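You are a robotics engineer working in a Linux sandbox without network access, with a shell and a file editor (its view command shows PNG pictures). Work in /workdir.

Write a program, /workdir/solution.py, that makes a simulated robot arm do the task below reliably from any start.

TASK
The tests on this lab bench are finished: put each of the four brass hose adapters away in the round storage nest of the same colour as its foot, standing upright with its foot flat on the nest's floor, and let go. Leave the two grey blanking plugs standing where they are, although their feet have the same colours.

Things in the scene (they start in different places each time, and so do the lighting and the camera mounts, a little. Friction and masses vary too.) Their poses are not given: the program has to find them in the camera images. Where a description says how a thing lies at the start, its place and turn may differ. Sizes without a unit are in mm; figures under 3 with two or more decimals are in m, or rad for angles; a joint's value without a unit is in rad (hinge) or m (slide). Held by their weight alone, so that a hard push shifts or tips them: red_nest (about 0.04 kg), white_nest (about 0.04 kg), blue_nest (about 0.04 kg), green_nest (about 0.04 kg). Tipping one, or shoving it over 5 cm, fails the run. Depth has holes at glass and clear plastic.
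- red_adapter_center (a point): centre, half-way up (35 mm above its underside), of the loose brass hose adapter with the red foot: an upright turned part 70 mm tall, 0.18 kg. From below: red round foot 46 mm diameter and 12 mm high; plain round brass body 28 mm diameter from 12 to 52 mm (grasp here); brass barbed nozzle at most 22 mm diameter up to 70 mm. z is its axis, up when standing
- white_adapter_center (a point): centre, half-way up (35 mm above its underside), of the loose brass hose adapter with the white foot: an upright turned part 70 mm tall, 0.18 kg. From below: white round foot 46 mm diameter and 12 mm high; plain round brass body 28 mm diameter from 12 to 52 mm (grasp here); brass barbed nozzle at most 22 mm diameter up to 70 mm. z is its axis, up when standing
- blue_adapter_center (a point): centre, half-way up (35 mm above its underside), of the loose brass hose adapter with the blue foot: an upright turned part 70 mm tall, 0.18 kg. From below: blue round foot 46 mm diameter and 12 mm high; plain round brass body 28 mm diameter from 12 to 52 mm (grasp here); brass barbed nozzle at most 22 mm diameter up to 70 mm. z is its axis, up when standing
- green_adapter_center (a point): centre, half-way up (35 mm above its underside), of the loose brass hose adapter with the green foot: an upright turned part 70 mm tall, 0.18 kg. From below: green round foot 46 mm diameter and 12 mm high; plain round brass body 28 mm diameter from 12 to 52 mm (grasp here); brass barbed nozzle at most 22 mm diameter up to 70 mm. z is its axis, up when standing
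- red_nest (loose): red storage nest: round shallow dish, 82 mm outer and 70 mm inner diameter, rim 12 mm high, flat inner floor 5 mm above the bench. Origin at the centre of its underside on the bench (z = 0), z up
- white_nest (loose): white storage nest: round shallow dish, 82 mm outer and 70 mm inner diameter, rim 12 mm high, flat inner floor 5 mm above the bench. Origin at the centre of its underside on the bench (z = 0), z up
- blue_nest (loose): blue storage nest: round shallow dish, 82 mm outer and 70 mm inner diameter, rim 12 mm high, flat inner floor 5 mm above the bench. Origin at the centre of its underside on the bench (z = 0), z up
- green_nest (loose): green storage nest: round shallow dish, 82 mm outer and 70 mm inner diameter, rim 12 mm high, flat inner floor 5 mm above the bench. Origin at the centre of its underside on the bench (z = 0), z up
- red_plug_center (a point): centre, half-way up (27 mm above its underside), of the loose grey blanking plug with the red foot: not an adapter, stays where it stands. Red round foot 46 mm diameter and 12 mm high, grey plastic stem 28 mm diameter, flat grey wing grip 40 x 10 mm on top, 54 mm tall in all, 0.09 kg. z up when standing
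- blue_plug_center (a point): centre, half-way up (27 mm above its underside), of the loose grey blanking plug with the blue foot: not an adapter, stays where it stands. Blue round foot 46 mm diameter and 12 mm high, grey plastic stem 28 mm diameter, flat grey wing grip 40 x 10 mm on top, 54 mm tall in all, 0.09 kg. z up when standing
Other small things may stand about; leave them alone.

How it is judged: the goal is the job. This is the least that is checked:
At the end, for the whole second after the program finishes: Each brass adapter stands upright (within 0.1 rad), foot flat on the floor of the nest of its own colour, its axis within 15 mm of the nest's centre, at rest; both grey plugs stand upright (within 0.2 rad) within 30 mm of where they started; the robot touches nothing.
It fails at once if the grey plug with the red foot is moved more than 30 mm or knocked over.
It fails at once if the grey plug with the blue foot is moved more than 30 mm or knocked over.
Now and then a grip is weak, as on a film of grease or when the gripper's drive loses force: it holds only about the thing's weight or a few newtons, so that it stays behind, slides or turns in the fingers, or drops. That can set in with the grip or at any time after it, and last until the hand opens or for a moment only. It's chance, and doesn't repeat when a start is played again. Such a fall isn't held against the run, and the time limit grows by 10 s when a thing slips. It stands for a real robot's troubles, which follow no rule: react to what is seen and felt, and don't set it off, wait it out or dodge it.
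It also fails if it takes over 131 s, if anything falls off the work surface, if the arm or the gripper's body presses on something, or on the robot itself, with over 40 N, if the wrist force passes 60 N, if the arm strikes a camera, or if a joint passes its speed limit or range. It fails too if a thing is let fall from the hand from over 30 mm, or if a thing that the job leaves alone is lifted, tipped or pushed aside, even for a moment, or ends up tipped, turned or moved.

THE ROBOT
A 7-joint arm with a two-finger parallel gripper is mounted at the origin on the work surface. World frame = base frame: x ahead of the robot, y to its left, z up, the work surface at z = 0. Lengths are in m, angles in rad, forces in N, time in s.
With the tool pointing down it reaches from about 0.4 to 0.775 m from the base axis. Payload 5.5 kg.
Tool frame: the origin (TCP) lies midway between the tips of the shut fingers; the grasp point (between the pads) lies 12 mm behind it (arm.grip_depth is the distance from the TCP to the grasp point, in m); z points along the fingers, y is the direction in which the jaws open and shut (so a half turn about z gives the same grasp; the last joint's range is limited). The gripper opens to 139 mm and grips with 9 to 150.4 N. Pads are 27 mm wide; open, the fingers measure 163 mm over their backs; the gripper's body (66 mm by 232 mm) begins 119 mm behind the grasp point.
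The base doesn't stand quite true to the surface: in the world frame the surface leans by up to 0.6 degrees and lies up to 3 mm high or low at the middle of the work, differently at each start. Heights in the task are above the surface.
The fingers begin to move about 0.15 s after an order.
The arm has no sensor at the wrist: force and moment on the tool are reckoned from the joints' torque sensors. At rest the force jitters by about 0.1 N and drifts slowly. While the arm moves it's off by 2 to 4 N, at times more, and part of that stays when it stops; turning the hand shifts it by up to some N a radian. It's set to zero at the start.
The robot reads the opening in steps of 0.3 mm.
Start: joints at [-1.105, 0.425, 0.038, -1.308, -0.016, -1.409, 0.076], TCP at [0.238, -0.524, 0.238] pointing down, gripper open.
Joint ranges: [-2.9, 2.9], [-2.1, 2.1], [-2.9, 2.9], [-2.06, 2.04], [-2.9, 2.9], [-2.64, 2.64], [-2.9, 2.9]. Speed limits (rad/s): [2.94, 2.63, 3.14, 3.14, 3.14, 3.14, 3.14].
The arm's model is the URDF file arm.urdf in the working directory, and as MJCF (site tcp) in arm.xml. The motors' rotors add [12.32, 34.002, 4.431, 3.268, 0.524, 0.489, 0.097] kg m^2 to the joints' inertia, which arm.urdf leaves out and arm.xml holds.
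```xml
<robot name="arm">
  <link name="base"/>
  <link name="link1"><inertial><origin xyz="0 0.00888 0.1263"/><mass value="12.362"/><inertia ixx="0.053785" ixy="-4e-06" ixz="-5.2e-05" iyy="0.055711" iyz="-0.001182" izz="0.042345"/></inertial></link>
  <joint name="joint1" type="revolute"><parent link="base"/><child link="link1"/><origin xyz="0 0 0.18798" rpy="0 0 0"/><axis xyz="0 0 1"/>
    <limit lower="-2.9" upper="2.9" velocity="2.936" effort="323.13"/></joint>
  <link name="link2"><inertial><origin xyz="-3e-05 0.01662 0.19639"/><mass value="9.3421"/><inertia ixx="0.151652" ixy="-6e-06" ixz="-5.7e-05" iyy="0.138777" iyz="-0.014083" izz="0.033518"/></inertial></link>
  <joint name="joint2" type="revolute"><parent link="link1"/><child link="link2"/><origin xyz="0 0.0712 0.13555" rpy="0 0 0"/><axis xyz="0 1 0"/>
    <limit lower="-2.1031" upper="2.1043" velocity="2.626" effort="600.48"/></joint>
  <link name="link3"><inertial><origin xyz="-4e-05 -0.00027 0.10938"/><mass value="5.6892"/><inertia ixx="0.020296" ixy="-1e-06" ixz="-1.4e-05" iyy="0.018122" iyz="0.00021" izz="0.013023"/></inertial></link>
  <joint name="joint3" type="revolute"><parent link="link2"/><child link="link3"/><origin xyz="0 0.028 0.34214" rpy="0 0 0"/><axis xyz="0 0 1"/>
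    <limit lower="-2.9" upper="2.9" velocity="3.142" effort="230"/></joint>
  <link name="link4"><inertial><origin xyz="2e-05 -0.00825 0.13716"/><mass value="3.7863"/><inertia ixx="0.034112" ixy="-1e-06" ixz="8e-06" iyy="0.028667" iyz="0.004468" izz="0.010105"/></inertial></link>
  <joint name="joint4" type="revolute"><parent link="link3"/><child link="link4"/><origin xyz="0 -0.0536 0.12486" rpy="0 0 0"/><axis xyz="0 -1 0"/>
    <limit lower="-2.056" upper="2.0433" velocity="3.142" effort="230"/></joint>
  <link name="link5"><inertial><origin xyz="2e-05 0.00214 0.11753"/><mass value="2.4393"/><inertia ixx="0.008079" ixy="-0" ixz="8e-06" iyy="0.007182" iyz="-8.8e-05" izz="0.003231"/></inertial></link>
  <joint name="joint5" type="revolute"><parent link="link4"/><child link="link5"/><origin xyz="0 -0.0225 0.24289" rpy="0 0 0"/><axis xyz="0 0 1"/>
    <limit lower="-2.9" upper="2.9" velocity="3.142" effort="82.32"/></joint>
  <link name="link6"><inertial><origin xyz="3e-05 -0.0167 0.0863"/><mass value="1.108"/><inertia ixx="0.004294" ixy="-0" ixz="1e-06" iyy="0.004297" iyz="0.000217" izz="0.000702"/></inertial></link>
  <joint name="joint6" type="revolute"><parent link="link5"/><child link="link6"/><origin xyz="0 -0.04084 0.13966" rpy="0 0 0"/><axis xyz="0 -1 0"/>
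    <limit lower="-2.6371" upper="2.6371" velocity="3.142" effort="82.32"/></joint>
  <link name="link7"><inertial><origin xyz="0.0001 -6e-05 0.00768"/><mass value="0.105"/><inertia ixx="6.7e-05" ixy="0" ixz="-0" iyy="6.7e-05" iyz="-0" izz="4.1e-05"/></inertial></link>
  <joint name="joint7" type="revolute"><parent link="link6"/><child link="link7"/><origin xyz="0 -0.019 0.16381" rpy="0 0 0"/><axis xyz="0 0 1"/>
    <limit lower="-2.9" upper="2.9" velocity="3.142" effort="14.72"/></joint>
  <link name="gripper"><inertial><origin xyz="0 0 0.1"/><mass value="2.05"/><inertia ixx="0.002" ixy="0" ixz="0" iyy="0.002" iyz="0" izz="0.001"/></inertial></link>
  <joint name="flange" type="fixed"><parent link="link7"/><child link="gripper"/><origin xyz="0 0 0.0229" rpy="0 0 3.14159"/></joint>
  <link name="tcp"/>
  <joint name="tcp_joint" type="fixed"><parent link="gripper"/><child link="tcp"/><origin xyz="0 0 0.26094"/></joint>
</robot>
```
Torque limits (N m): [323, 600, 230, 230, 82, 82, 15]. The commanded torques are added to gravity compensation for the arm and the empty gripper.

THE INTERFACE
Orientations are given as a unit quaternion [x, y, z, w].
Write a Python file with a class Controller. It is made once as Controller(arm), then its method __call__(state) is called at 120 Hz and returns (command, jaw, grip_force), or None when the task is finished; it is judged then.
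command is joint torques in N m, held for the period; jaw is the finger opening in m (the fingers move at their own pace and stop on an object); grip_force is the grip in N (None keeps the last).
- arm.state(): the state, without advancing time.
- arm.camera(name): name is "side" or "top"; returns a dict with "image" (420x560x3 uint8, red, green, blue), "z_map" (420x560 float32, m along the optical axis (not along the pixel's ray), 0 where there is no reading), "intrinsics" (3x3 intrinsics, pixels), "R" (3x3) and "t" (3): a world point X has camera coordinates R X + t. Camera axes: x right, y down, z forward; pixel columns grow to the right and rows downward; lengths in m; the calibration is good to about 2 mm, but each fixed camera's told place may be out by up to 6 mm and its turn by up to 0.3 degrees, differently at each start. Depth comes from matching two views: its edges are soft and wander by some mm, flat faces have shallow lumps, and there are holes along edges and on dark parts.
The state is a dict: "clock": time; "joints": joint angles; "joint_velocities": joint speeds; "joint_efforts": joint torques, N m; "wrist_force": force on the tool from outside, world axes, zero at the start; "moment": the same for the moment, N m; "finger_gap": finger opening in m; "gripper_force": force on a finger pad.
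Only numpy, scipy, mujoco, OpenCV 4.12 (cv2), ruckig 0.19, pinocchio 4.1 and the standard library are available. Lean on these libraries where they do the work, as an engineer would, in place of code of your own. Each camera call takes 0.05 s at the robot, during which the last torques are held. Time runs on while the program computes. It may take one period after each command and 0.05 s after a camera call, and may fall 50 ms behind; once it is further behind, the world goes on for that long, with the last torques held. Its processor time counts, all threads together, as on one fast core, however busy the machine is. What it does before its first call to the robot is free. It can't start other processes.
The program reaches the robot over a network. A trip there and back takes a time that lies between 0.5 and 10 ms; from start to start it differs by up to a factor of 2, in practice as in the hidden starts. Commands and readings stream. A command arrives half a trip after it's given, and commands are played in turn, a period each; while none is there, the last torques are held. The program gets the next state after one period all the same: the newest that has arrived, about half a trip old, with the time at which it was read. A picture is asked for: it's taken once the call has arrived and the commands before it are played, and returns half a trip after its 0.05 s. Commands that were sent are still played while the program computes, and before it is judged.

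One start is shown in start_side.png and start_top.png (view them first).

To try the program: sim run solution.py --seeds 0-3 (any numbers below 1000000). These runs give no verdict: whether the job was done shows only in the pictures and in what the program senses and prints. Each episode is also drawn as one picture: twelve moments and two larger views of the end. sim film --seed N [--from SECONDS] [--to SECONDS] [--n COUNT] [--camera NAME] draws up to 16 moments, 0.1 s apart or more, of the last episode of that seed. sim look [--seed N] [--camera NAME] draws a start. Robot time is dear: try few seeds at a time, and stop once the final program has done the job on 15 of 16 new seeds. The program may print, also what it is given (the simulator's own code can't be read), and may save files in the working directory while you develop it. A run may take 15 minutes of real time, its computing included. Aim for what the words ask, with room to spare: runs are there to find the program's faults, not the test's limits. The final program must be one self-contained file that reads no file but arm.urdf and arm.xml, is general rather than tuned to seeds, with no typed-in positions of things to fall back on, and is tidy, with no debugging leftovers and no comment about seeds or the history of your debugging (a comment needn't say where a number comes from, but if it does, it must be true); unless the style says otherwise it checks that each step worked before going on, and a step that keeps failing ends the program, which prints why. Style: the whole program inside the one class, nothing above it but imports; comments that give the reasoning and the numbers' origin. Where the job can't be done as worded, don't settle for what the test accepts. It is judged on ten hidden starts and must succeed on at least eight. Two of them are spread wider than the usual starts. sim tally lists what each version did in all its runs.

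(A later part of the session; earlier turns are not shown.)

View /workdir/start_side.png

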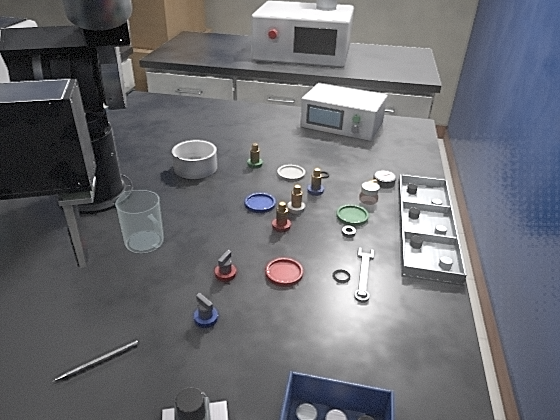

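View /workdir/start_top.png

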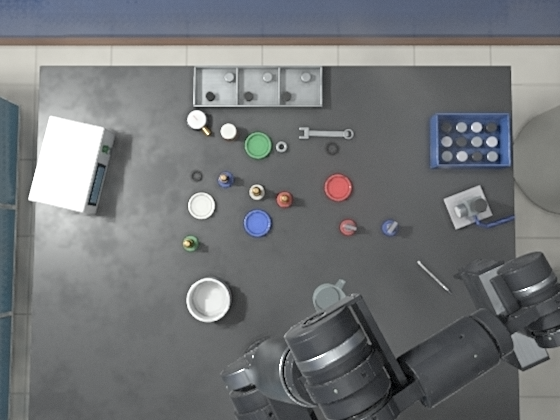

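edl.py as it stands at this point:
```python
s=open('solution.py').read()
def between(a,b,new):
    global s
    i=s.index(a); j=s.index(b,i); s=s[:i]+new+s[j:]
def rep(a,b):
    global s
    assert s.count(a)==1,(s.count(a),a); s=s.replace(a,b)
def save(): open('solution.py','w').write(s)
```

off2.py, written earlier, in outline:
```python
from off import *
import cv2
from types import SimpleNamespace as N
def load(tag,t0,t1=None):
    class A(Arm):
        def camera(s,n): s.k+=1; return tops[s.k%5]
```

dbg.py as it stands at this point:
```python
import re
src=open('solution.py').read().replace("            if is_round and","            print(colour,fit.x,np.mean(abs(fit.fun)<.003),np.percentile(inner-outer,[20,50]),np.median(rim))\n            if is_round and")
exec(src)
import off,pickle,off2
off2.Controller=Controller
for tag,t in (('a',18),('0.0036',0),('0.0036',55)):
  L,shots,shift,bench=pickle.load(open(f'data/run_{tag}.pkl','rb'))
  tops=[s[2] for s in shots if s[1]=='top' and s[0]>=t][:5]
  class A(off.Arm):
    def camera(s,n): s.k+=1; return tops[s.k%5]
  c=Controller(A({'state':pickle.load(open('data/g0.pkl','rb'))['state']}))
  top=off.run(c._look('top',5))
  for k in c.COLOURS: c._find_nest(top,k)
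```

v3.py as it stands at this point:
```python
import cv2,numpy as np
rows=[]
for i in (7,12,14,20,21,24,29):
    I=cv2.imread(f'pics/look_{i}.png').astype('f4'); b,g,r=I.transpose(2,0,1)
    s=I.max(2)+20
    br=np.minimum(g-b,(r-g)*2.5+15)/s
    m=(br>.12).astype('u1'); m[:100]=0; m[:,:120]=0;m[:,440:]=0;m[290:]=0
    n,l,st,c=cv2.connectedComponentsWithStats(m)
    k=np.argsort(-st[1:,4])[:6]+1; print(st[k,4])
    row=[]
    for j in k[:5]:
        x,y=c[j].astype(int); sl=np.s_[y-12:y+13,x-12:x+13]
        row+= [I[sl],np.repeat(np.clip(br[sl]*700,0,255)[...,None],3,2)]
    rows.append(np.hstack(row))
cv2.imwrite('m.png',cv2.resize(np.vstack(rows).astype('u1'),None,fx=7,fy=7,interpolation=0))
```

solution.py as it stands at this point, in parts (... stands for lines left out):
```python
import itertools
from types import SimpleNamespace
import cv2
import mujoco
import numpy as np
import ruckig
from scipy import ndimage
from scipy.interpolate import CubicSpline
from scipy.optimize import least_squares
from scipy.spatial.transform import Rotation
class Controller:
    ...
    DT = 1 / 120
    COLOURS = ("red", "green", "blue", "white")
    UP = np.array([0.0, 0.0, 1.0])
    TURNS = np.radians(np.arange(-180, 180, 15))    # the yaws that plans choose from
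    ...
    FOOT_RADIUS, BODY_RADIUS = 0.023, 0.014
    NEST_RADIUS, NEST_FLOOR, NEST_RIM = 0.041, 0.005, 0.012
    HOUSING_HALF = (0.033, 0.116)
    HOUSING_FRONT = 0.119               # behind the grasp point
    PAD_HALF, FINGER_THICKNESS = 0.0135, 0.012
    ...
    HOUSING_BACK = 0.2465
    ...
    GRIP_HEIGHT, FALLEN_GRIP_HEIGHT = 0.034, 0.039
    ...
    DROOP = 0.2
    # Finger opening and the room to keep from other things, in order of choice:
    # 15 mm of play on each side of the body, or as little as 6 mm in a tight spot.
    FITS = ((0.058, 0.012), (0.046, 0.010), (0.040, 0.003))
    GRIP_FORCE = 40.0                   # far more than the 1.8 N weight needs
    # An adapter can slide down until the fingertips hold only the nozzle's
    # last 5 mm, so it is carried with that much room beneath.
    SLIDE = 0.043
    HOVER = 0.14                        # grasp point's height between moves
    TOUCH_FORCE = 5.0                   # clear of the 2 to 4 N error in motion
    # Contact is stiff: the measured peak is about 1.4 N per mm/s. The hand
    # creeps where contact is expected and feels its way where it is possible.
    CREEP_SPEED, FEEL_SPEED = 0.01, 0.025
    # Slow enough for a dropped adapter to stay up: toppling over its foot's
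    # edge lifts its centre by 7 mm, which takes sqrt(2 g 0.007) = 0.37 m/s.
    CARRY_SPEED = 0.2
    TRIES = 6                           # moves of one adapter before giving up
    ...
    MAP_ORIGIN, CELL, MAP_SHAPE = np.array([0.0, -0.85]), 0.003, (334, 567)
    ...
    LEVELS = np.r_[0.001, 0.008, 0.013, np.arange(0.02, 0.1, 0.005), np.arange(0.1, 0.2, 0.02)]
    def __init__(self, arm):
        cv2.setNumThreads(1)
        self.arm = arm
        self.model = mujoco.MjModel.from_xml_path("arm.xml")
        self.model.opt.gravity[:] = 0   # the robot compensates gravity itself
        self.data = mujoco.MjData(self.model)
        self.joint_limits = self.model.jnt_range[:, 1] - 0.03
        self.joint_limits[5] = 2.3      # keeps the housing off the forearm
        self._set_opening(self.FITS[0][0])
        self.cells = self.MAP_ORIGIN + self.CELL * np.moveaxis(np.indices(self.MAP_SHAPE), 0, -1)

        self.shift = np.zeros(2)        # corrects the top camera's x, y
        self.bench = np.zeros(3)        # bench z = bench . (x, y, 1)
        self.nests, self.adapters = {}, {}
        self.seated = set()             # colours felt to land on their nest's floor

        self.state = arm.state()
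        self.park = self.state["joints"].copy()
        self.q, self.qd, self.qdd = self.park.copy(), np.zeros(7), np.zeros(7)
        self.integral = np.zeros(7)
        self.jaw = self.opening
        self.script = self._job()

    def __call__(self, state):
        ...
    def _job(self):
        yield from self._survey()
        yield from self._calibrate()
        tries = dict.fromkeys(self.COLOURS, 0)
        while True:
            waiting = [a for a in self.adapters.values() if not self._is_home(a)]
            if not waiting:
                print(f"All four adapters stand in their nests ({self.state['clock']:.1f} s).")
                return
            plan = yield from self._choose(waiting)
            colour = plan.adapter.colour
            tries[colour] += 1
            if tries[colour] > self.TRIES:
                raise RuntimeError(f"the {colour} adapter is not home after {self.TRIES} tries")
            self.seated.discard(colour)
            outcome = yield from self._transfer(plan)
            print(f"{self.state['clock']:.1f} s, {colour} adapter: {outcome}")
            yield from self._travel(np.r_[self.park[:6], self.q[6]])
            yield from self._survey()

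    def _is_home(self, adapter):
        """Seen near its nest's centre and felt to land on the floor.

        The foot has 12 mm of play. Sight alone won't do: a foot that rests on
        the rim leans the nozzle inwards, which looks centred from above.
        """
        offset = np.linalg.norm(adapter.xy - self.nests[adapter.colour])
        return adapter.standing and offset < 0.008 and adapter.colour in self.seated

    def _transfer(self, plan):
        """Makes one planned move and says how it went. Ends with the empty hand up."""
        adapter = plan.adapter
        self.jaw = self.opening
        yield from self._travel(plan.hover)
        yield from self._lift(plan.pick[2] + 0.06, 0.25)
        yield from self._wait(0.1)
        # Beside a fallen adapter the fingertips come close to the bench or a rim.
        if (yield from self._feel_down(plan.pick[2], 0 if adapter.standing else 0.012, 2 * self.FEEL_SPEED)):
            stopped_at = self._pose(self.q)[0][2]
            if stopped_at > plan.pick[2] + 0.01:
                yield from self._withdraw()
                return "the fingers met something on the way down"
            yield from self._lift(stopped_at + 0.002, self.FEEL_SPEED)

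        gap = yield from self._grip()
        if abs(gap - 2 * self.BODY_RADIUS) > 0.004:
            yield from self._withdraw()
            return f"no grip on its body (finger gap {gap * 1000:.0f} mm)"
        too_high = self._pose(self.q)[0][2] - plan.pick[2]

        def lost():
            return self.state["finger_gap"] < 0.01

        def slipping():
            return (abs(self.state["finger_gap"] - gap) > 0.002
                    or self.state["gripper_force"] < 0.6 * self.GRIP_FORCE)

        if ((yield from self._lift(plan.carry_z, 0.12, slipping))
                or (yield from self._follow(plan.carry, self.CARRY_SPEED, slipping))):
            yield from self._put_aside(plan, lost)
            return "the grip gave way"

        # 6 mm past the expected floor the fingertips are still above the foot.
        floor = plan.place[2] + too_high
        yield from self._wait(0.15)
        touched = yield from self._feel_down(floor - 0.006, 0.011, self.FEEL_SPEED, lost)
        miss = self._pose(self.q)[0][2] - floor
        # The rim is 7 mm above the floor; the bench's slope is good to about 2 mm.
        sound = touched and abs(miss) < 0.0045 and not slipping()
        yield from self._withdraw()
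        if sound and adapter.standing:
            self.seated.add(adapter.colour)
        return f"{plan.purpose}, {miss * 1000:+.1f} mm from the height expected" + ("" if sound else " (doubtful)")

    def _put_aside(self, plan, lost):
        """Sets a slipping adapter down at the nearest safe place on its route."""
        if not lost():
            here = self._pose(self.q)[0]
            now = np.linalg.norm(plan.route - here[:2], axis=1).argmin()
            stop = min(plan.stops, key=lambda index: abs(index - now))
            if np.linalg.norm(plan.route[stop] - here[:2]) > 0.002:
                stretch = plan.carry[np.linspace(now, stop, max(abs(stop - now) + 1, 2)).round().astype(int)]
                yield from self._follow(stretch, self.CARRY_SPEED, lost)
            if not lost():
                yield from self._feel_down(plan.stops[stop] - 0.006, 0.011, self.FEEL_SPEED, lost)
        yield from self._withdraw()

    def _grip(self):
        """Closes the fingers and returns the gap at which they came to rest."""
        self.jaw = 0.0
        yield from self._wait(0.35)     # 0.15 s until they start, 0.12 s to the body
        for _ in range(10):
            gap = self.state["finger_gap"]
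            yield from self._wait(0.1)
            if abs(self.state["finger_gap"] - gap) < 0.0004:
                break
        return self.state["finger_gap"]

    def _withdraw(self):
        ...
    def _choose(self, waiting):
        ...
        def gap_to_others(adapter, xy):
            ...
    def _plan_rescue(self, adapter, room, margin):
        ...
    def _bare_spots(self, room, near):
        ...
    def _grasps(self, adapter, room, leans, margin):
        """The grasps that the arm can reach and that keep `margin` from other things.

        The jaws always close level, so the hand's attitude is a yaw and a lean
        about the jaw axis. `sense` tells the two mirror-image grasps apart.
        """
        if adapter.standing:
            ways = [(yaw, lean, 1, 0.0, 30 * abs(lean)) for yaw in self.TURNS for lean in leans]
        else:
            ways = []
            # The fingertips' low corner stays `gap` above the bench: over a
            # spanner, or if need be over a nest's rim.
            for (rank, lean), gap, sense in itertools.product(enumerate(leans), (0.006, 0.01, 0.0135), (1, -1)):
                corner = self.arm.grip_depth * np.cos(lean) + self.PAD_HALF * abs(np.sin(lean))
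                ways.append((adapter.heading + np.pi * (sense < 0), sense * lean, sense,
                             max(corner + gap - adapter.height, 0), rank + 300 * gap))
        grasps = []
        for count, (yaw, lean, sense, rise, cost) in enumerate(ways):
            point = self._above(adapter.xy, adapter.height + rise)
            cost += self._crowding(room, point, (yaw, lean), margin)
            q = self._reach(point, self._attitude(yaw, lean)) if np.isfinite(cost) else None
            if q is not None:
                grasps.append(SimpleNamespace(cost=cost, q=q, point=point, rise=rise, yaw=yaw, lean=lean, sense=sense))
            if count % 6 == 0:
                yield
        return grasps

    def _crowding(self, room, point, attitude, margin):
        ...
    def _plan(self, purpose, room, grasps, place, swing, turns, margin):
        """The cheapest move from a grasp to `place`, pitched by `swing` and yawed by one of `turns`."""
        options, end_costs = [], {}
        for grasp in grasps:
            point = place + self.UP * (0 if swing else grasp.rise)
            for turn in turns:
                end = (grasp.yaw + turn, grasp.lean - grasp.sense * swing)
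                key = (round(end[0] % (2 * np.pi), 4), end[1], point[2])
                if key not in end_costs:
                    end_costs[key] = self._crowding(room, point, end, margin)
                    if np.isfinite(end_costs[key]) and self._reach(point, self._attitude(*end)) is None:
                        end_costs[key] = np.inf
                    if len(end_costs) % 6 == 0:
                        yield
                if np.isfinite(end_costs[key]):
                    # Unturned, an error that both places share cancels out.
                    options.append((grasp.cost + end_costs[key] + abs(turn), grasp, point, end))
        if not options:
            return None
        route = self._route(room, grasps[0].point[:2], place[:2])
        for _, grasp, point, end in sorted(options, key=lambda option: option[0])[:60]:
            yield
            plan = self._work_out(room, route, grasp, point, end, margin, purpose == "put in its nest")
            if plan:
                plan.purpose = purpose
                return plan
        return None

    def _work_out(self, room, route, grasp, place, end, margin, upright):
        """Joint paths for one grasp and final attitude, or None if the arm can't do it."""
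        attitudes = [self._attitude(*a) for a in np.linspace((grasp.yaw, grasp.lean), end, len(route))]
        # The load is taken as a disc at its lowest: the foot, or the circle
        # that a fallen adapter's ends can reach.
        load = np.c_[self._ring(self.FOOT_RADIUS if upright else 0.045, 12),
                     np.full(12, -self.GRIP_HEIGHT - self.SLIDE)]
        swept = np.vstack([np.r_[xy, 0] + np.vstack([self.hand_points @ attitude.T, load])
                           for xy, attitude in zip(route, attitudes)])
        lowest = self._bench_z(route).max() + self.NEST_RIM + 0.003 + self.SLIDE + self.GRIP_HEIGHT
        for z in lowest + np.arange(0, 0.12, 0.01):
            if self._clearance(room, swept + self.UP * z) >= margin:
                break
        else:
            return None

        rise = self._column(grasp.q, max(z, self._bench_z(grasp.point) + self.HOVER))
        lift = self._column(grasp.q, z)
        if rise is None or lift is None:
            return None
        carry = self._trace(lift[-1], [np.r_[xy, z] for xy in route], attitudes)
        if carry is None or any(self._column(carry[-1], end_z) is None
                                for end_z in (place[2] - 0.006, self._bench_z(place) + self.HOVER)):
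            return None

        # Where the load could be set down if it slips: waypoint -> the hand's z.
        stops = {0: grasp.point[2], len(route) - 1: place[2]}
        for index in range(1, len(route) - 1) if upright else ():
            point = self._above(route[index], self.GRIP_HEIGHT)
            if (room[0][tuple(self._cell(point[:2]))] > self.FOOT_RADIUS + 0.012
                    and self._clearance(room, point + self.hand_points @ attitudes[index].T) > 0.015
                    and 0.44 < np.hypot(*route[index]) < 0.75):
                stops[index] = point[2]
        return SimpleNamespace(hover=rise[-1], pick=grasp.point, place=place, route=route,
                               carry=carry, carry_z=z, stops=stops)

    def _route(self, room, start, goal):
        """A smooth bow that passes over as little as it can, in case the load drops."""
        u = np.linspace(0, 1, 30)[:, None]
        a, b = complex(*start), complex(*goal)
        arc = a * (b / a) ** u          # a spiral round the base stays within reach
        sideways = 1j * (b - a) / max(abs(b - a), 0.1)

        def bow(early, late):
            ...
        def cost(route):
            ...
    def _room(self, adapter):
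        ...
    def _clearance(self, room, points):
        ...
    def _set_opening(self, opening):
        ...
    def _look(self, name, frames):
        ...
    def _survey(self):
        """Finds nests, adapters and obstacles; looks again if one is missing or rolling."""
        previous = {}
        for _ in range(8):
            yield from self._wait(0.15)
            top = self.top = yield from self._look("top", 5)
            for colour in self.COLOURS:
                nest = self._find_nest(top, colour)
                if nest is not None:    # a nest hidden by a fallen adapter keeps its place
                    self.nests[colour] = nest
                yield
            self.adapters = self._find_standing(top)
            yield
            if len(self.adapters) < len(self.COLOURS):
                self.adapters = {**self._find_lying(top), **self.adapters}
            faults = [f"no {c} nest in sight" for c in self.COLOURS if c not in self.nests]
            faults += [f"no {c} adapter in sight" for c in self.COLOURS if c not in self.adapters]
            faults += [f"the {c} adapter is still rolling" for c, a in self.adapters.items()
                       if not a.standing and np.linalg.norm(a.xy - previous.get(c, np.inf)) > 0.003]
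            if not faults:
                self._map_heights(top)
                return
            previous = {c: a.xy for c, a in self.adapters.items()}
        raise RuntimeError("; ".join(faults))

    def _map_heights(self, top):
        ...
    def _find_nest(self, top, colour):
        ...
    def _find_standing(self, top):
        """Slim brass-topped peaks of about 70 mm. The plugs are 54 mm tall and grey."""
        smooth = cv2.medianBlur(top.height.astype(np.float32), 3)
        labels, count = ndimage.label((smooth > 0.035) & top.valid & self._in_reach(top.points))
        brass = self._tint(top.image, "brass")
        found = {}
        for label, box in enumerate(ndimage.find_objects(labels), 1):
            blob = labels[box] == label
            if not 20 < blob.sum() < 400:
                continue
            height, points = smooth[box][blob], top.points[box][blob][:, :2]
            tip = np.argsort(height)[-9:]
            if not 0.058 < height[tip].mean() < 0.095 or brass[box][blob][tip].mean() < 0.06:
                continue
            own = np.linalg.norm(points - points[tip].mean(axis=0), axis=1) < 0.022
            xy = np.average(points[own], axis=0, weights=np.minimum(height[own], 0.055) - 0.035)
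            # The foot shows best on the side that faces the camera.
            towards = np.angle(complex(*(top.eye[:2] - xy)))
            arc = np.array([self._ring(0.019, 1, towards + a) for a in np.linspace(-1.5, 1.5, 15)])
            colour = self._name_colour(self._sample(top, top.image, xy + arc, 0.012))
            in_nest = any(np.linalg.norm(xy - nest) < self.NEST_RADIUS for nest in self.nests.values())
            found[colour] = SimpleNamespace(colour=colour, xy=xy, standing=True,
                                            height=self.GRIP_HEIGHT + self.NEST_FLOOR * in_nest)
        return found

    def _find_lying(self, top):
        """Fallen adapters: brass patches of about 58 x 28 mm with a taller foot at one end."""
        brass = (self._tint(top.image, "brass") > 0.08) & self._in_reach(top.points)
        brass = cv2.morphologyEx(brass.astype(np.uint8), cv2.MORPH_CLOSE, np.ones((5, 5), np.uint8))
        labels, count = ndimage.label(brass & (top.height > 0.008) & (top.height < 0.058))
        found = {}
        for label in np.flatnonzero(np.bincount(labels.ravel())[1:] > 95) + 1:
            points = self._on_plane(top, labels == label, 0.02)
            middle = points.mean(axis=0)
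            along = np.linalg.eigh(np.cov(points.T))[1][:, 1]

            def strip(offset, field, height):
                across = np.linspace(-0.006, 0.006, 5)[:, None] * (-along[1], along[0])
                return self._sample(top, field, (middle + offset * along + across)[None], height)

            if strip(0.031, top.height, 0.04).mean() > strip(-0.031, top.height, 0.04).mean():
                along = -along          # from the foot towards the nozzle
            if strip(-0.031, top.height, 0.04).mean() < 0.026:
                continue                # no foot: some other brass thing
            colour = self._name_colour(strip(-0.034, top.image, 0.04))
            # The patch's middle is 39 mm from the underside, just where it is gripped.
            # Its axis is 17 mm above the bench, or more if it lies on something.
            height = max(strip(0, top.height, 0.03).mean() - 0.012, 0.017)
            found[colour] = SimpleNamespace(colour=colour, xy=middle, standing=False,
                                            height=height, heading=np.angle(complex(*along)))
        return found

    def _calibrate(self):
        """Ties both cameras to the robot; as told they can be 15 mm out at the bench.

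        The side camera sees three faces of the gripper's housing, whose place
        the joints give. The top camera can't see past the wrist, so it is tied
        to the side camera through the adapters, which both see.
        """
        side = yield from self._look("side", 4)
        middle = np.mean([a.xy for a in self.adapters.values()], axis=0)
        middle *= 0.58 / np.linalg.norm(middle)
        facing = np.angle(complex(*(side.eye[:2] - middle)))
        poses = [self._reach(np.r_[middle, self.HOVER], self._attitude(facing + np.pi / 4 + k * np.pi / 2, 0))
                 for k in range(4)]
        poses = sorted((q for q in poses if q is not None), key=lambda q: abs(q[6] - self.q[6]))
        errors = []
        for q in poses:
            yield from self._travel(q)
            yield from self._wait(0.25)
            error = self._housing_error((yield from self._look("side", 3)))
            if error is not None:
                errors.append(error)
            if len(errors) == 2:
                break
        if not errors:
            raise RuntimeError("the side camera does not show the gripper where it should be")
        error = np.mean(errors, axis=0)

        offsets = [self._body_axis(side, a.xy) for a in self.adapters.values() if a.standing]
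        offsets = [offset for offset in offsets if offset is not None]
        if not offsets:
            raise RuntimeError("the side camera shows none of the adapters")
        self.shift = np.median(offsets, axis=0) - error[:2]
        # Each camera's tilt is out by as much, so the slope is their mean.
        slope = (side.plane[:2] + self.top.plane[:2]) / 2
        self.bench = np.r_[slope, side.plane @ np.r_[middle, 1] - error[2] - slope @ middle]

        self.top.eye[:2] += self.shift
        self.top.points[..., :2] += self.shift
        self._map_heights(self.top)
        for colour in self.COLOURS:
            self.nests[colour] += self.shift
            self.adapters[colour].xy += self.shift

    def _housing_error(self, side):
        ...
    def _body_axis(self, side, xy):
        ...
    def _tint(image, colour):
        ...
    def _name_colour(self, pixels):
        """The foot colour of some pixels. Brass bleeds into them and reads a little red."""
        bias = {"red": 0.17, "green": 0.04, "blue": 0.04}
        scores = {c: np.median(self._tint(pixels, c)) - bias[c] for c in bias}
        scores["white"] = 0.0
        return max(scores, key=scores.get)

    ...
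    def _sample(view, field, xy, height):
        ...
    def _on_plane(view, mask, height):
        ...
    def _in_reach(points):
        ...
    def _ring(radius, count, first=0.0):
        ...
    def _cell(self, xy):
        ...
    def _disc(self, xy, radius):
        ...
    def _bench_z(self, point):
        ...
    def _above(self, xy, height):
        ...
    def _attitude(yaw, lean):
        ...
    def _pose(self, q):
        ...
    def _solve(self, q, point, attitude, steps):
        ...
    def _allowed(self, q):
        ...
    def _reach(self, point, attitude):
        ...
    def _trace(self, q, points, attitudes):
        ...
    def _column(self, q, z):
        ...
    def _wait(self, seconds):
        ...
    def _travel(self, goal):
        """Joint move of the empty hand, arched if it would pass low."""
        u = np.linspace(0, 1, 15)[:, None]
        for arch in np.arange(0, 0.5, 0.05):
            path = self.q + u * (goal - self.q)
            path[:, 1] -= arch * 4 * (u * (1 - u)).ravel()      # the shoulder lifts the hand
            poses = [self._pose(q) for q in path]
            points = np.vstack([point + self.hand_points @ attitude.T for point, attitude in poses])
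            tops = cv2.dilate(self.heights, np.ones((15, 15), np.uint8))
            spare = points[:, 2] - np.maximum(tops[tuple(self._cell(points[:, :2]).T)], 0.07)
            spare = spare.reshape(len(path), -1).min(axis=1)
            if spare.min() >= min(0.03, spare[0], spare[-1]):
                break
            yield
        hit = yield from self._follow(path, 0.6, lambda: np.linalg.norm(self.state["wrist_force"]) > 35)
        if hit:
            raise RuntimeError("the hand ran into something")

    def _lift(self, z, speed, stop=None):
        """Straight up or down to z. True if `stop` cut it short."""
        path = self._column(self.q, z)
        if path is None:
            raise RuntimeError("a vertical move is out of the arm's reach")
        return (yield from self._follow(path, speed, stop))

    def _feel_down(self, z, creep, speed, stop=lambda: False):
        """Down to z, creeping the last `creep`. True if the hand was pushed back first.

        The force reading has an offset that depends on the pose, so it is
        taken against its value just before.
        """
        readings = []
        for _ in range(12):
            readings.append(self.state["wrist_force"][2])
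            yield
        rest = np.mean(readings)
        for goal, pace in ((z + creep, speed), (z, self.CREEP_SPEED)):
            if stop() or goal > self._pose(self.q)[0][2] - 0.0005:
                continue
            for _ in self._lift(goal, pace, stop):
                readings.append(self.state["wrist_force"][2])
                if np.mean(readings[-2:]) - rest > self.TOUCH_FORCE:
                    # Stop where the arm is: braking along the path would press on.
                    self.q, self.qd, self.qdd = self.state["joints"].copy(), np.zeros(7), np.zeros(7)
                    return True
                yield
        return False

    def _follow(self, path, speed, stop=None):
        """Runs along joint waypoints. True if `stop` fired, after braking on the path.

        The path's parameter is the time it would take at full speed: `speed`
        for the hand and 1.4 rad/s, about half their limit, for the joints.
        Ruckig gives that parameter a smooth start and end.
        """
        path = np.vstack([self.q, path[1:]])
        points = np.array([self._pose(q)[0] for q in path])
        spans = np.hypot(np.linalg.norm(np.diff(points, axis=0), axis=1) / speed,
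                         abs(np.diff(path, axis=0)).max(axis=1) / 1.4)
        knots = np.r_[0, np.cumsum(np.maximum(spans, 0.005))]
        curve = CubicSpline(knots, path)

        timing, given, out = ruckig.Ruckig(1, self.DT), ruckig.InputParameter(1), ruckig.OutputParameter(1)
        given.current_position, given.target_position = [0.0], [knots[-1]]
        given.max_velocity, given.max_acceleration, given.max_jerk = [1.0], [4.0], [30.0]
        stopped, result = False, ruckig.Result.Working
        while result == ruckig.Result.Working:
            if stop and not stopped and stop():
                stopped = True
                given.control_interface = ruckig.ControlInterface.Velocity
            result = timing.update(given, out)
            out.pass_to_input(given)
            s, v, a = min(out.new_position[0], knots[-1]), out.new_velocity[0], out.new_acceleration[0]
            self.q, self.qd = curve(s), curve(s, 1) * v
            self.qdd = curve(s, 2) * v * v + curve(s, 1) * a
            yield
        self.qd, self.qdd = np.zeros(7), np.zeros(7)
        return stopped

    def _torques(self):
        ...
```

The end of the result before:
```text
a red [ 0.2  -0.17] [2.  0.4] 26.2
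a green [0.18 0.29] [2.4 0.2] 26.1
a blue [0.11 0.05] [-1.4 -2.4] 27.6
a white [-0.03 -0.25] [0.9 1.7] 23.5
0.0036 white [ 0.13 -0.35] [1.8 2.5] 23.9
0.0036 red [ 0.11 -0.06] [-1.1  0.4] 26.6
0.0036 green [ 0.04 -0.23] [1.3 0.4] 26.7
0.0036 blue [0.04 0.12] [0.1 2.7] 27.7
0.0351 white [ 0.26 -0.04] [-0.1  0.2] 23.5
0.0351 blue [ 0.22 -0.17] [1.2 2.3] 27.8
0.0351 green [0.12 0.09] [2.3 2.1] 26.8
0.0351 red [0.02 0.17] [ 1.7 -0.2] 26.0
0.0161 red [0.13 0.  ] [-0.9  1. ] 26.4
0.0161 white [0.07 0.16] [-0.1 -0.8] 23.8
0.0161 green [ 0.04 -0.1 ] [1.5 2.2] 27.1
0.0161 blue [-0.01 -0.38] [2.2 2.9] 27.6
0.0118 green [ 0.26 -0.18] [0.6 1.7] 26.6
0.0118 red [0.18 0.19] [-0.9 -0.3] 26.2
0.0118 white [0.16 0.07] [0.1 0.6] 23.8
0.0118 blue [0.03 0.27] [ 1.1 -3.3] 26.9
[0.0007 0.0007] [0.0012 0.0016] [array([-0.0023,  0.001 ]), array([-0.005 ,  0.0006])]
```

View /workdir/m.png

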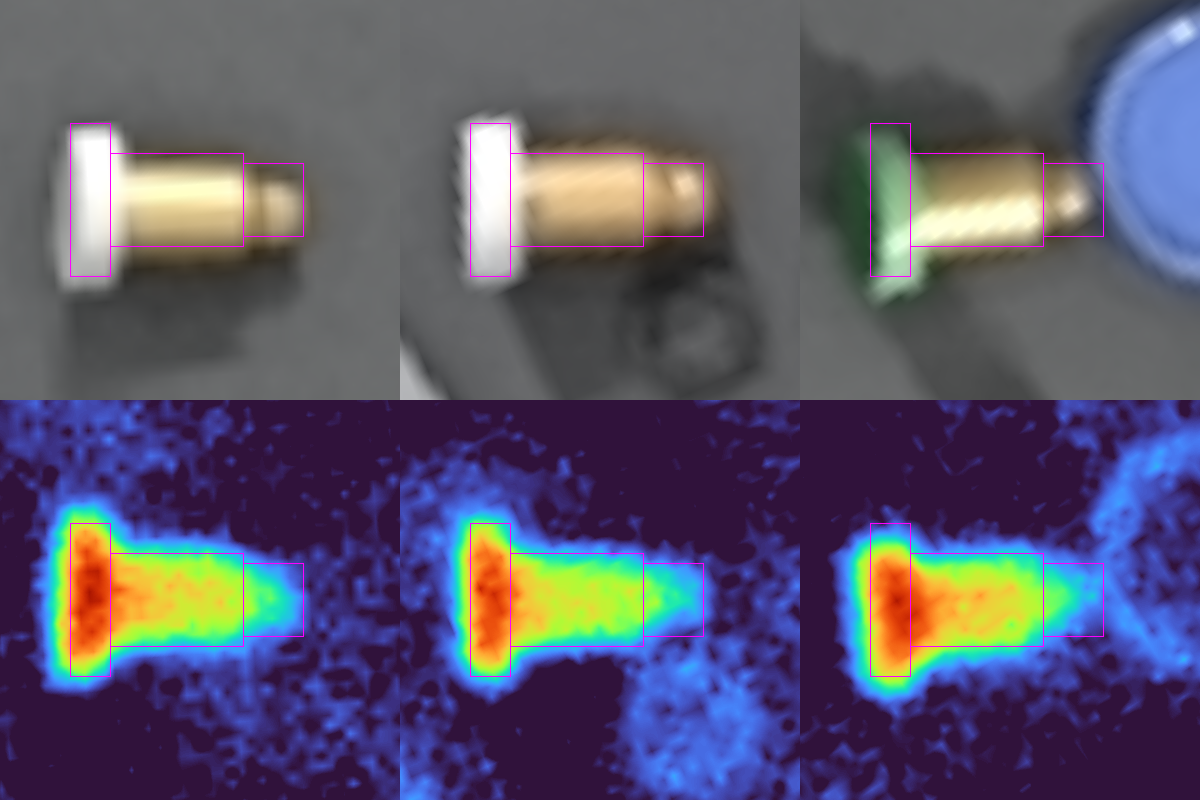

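```bash
cd /workdir; cat > ed.py <<'E'
from edl import *
import edl
rep("offset < 0.008","offset < 0.009")
rep("< 0.6 * self.GRIP_FORCE","< 0.8 * self.GRIP_FORCE")
rep("        if abs(gap - 2 * self.BODY_RADIUS) > 0.004:","        # On the nozzle the gap is 22 mm at most, on the foot 46; gripped askew it is a little over 28.\n        if not 0.024 < gap < 0.036:")
rep("        yield from self._lift(plan.pick[2] + 0.06, 0.25)\n","        yield from self._lift(plan.pick[2] + 0.055, 0.25)     # fingertips just over its top\n")
rep('''SimpleNamespace(cost=cost, q=q, point=point, rise=rise, yaw=yaw, lean=lean, sense=sense))''',
'''SimpleNamespace(cost=cost, q=q, point=point, rise=rise, yaw=yaw, lean=lean,
                                              sense=sense, upright=adapter.standing))''')
rep(''', margin, purpose == "put in its nest")''',", margin)")
rep("place, end, margin, upright):","place, end, margin):")
rep("self.FOOT_RADIUS if upright else","self.FOOT_RADIUS if grasp.upright else")
between("        rise = self._column(grasp.q, max","        return SimpleNamespace(hover",'''        rise = self._column(grasp.q, max(z, self._bench_z(grasp.point) + self.HOVER))
        lift = self._column(grasp.q, z)
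        if rise is None or lift is None:
            return None
        carry = self._trace(lift[-1], [np.r_[xy, z] for xy in route], attitudes)

        def can_set_down(index, point):
            ends = point - self.OVERSHOOT * self.UP, self._above(point[:2], self.HOVER)
            return all(self._allowed(self._solve(carry[index], end, attitudes[index], 8)) for end in ends)

        if carry is None or not (can_set_down(0, grasp.point) and can_set_down(-1, place)):
            return None

        # Where the load could be set down if it slips: waypoint -> the hand's z.
        stops = {0: grasp.point[2], len(route) - 1: place[2]}
        for index in range(1, len(route) - 1) if grasp.upright else ():
            point = self._above(route[index], self.GRIP_HEIGHT)
            if (room[0][tuple(self._cell(point[:2]))] > self.FOOT_RADIUS + 0.012
                    and self._clearance(room, point + self.hand_points @ attitudes[index].T) > 0.015
                    and can_set_down(index, point)):
                stops[index] = point[2]
''')
rep('''        # 6 mm past the expected floor the fingertips are still above the foot.
''','')
rep("self._feel_down(floor - 0.006, 0.011, self.FEEL_SPEED, lost)","self._set_down(floor, lost)")
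rep("self._feel_down(plan.stops[stop] - 0.006, 0.011, self.FEEL_SPEED, lost)","self._set_down(plan.stops[stop], lost)")
rep('''    def _grip(self):''','''    def _set_down(self, floor, lost):
        """Lowers the load until it bears, expected with the hand at z = floor. True if felt."""
        return (yield from self._feel_down(floor - self.OVERSHOOT, self.OVERSHOOT + 0.005, self.FEEL_SPEED, lost))

    def _grip(self):''')
rep('''    HOVER = 0.14 ''','''    # How far past the expected floor to feel for it. If the load slides in the
    # fingers instead of pushing back, their tips still stop above its foot.
    OVERSHOOT = 0.006
    HOVER = 0.14 ''')
between("        for goal, pace in ((z + creep","    def _follow(",'''        for goal, pace in ((z + creep, speed), (z, self.CREEP_SPEED)):
            while not stop() and self._pose(self.q)[0][2] > goal + 0.0005:
                for _ in self._lift(goal, pace, stop):
                    readings.append(self.state["wrist_force"][2])
                    if np.mean(readings[-2:]) - rest > self.TOUCH_FORCE:
                        break
                    yield
                else:
                    break
                # Stop where the arm is: braking along the path would press on.
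                self.q, self.qd, self.qdd = self.state["joints"].copy(), np.zeros(7), np.zeros(7)
                # A jolt, as when the load shifts in the fingers, passes; support lasts.
                for _ in range(10):
                    yield
                    readings.append(self.state["wrist_force"][2])
                if np.mean(readings[-5:]) - rest > 0.7 * self.TOUCH_FORCE:
                    return True
        return False

''')
rep('''        u = np.linspace(0, 1, 15)[:, None]
        for arch''','''        u = np.linspace(0, 1, 15)[:, None]
        # The map widened by 20 mm, and nowhere lower than an adapter put down since.
        tops = np.maximum(cv2.dilate(self.heights, np.ones((15, 15), np.uint8)), 0.075)
        for arch''')
rep('''            tops = cv2.dilate(self.heights, np.ones((15, 15), np.uint8))
            spare = points[:, 2] - np.maximum(tops[tuple(self._cell(points[:, :2]).T)], 0.07)
''','''            spare = points[:, 2] - tops[tuple(self._cell(points[:, :2]).T)]
''')
rep("self._follow(path, 0.6,","self._follow(path, 0.8,")
rep("1.4 rad/s, about half their limit","1.6 rad/s, under two thirds of any limit")
rep("max(axis=1) / 1.4)","max(axis=1) / 1.6)")
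rep('''        self.nests, self.adapters = {}, {}
''','''        self.nests, self.adapters = {}, {}
        self.top = None                 # the last survey's view
        self.heights = np.zeros(self.MAP_SHAPE)
''')
rep('''        for _ in range(8):
            yield from self._wait(0.15)
''','''        for attempt in range(10):
            if attempt == 3:            # the arm itself may be hiding something
                self.park[0] = max(self.park[0] - 0.4, -1.6)
                yield from self._go_and_park()
            yield from self._wait(0.15)
''')
rep("            yield from self._travel(np.r_[self.park[:6], self.q[6]])\n","            yield from self._go_and_park()\n")
rep('''    def _lift(self''','''    def _go_and_park(self):
        yield from self._travel(np.r_[self.park[:6], self.q[6]])

    def _lift(self''')
between("        errors = []\n        for q in poses","        offsets = [self._body_axis",'''        for q in poses:
            yield from self._travel(q)
            yield from self._wait(0.25)
            error = self._housing_error((yield from self._look("side", 4)))
            if error is not None:
                break
        else:
            raise RuntimeError("the side camera does not show the gripper where it should be")

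''')
rep('''        poses = [self._reach(np.r_[middle''','''        # At 45 degrees to the line of sight both a broad face and an end face show.
        poses = [self._reach(np.r_[middle''')
between("            def strip(offset","    def _calibrate",'''            # The patch's middle is 39 mm from the underside, just where a fallen
            # adapter is gripped. That puts the foot, 45 mm tall, 27 to 39 mm behind it.
            ends = self._cuts(top, top.height, middle, along, np.array([-0.031, 0.031]), 0.006).mean(axis=1)
            if ends.max() < 0.026:
                continue                # no foot: some other brass thing
            along = along * np.sign(ends[0] - ends[1])      # from the foot to the nozzle

            # Shading skews the patch, so take the axis from the ridge in the depth.
            stations = np.linspace(-0.034, 0.012, 16)
            for _ in range(2):
                cuts = self._cuts(top, top.height, middle, along, stations, 0.026)
                ridge = np.maximum(cuts - 0.55 * cuts.max(axis=1, keepdims=True), 1e-6)
                crest = ridge @ np.linspace(-0.026, 0.026, cuts.shape[1]) / ridge.sum(axis=1)
                slope, offset = np.polyfit(stations, crest, 1)
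                across = np.array([-along[1], along[0]])
                middle, along = middle + offset * across, (along + slope * across) / np.hypot(1, slope)

            colour = self._name_colour(self._cuts(top, top.image, middle, along, np.array([-0.033]), 0.012))
            # The axis is 17 mm above the bench, or more if it lies on something.
            # Softened by the depth, the body's top reads 12 mm above its axis.
            height = max(self._cuts(top, top.height, middle, along, np.zeros(1), 0.006).mean() - 0.012, 0.017)
            found[colour] = SimpleNamespace(colour=colour, xy=middle, standing=False,
                                            height=float(height), heading=np.angle(complex(*along)))
        return found

    def _cuts(self, top, field, middle, along, stations, half_width):
        """An image's values across a fallen adapter, one row for each station along it."""
        across = np.linspace(-half_width, half_width, 21)[:, None] * (-along[1], along[0])
        return self._sample(top, field, middle + stations[:, None, None] * along + across, 0.03)

''')
edl.s=edl.s.replace("labels, count = ndimage.label","labels, _ = ndimage.label")
save()
E
python ed.py; python acc.py >/dev/null
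cat > marg.py <<'E'
from off2 import *
import solution
src=open('solution.py').read().replace("            if not 0.058 <","            T.append((height[tip].mean(),brass[box][blob][tip].mean(),blob.sum()))\n            if not 0.058 <").replace("        return max(scores, key","        S.append(scores)\n        return max(scores, key")
T=[];S=[];exec(src); import off2; off2.Controller=Controller
for tag in ('0.0036','0.0351','0.0161','0.0118'):
    ts=[s[0] for s in pickle.load(open(f'data/run_{tag}.pkl','rb'))[1] if s[1]=='top'][::5]
    for t in ts: load(tag,t)
T=np.array(T); A=T[(T[:,0]>.058)&(T[:,1]>.06)]; B=T[~((T[:,0]>.058)&(T[:,1]>.06))]
print(len(A),A.min(0),A.max(0)); print(B[B[:,1]<.06].max(0), B[B[:,1]>=.06])
def rep():
  for k in Controller.COLOURS:
    m=[sorted(s.values())[-1]-sorted(s.values())[-2] for s in S if max(s,key=s.get)==k]; print(k,len(m),np.sort(m)[:4])
rep()
# colour-only pictures
c=load('0.0036',0); S.clear(); top=c.top; bad=0
for i in range(1,31):
    top.image=cv2.imread(f'pics/look_{i}.png')[...,::-1].astype('f4'); top.height=top.height*0; c.nests={}
    N_={k:c._find_nest(top,k) for k in c.COLOURS}
    if any(v is None for v in N_.values()): print('nest miss',i,N_)
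    br=c._tint(top.image,'brass'); n,l,st,ce=cv2.connectedComponentsWithStats((br>.1).astype('u1')); names=[]
    for j in range(1,n):
        if st[j,4]<8: continue
        xy=c._on_plane(top,l==j,.055).mean(0)
        if not c._in_reach(xy) or (xy[0]>.7 and xy[1]>.16) or abs(xy[1])>.5: continue
        tw=np.angle(complex(*(top.eye[:2]-xy))); arc=np.array([c._ring(0.019,1,tw+a) for a in np.linspace(-1.5,1.5,15)])
        names.append(c._name_colour(c._sample(top,top.image,xy+arc,.012)))
    if sorted(names)!=sorted(c.COLOURS): print(i,names)
rep()
E
python marg.py
```

View /workdir/m.png

```text
112 [ 0.0633  0.0883 52.    ] [ 0.0747  0.2105 91.    ]
[  0.7691   0.0205 363.    ] []
red 30 [0.1278 0.1283 0.1292 0.132 ]
green 30 [0.1173 0.1178 0.1178 0.1188]
blue 30 [0.1539 0.1625 0.1629 0.164 ]
white 30 [0.0265 0.0272 0.0326 0.0337]
Traceback (most recent call last):
  File "/workdir/marg.py", line 15, in <module>
    c=load('0.0036',0); S.clear(); top=c.top; bad=0
  File "/workdir/off2.py", line 10, in load
    c=Controller(A(d)); c.shift=shift; c.bench=bench; run(c._survey()); return c
                                                      ~~~^^^^^^^^^^^^^
  File "/workdir/off.py", line 13, in run
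    next(g); n+=1; u=time.process_time(); mx=max(mx,u-t); t=u
    ~~~~^^^
  File "<string>", line 507, in _survey
  File "<string>", line 580, in _find_standing
AttributeError: 'numpy.ndarray' object has no attribute 'append'
```

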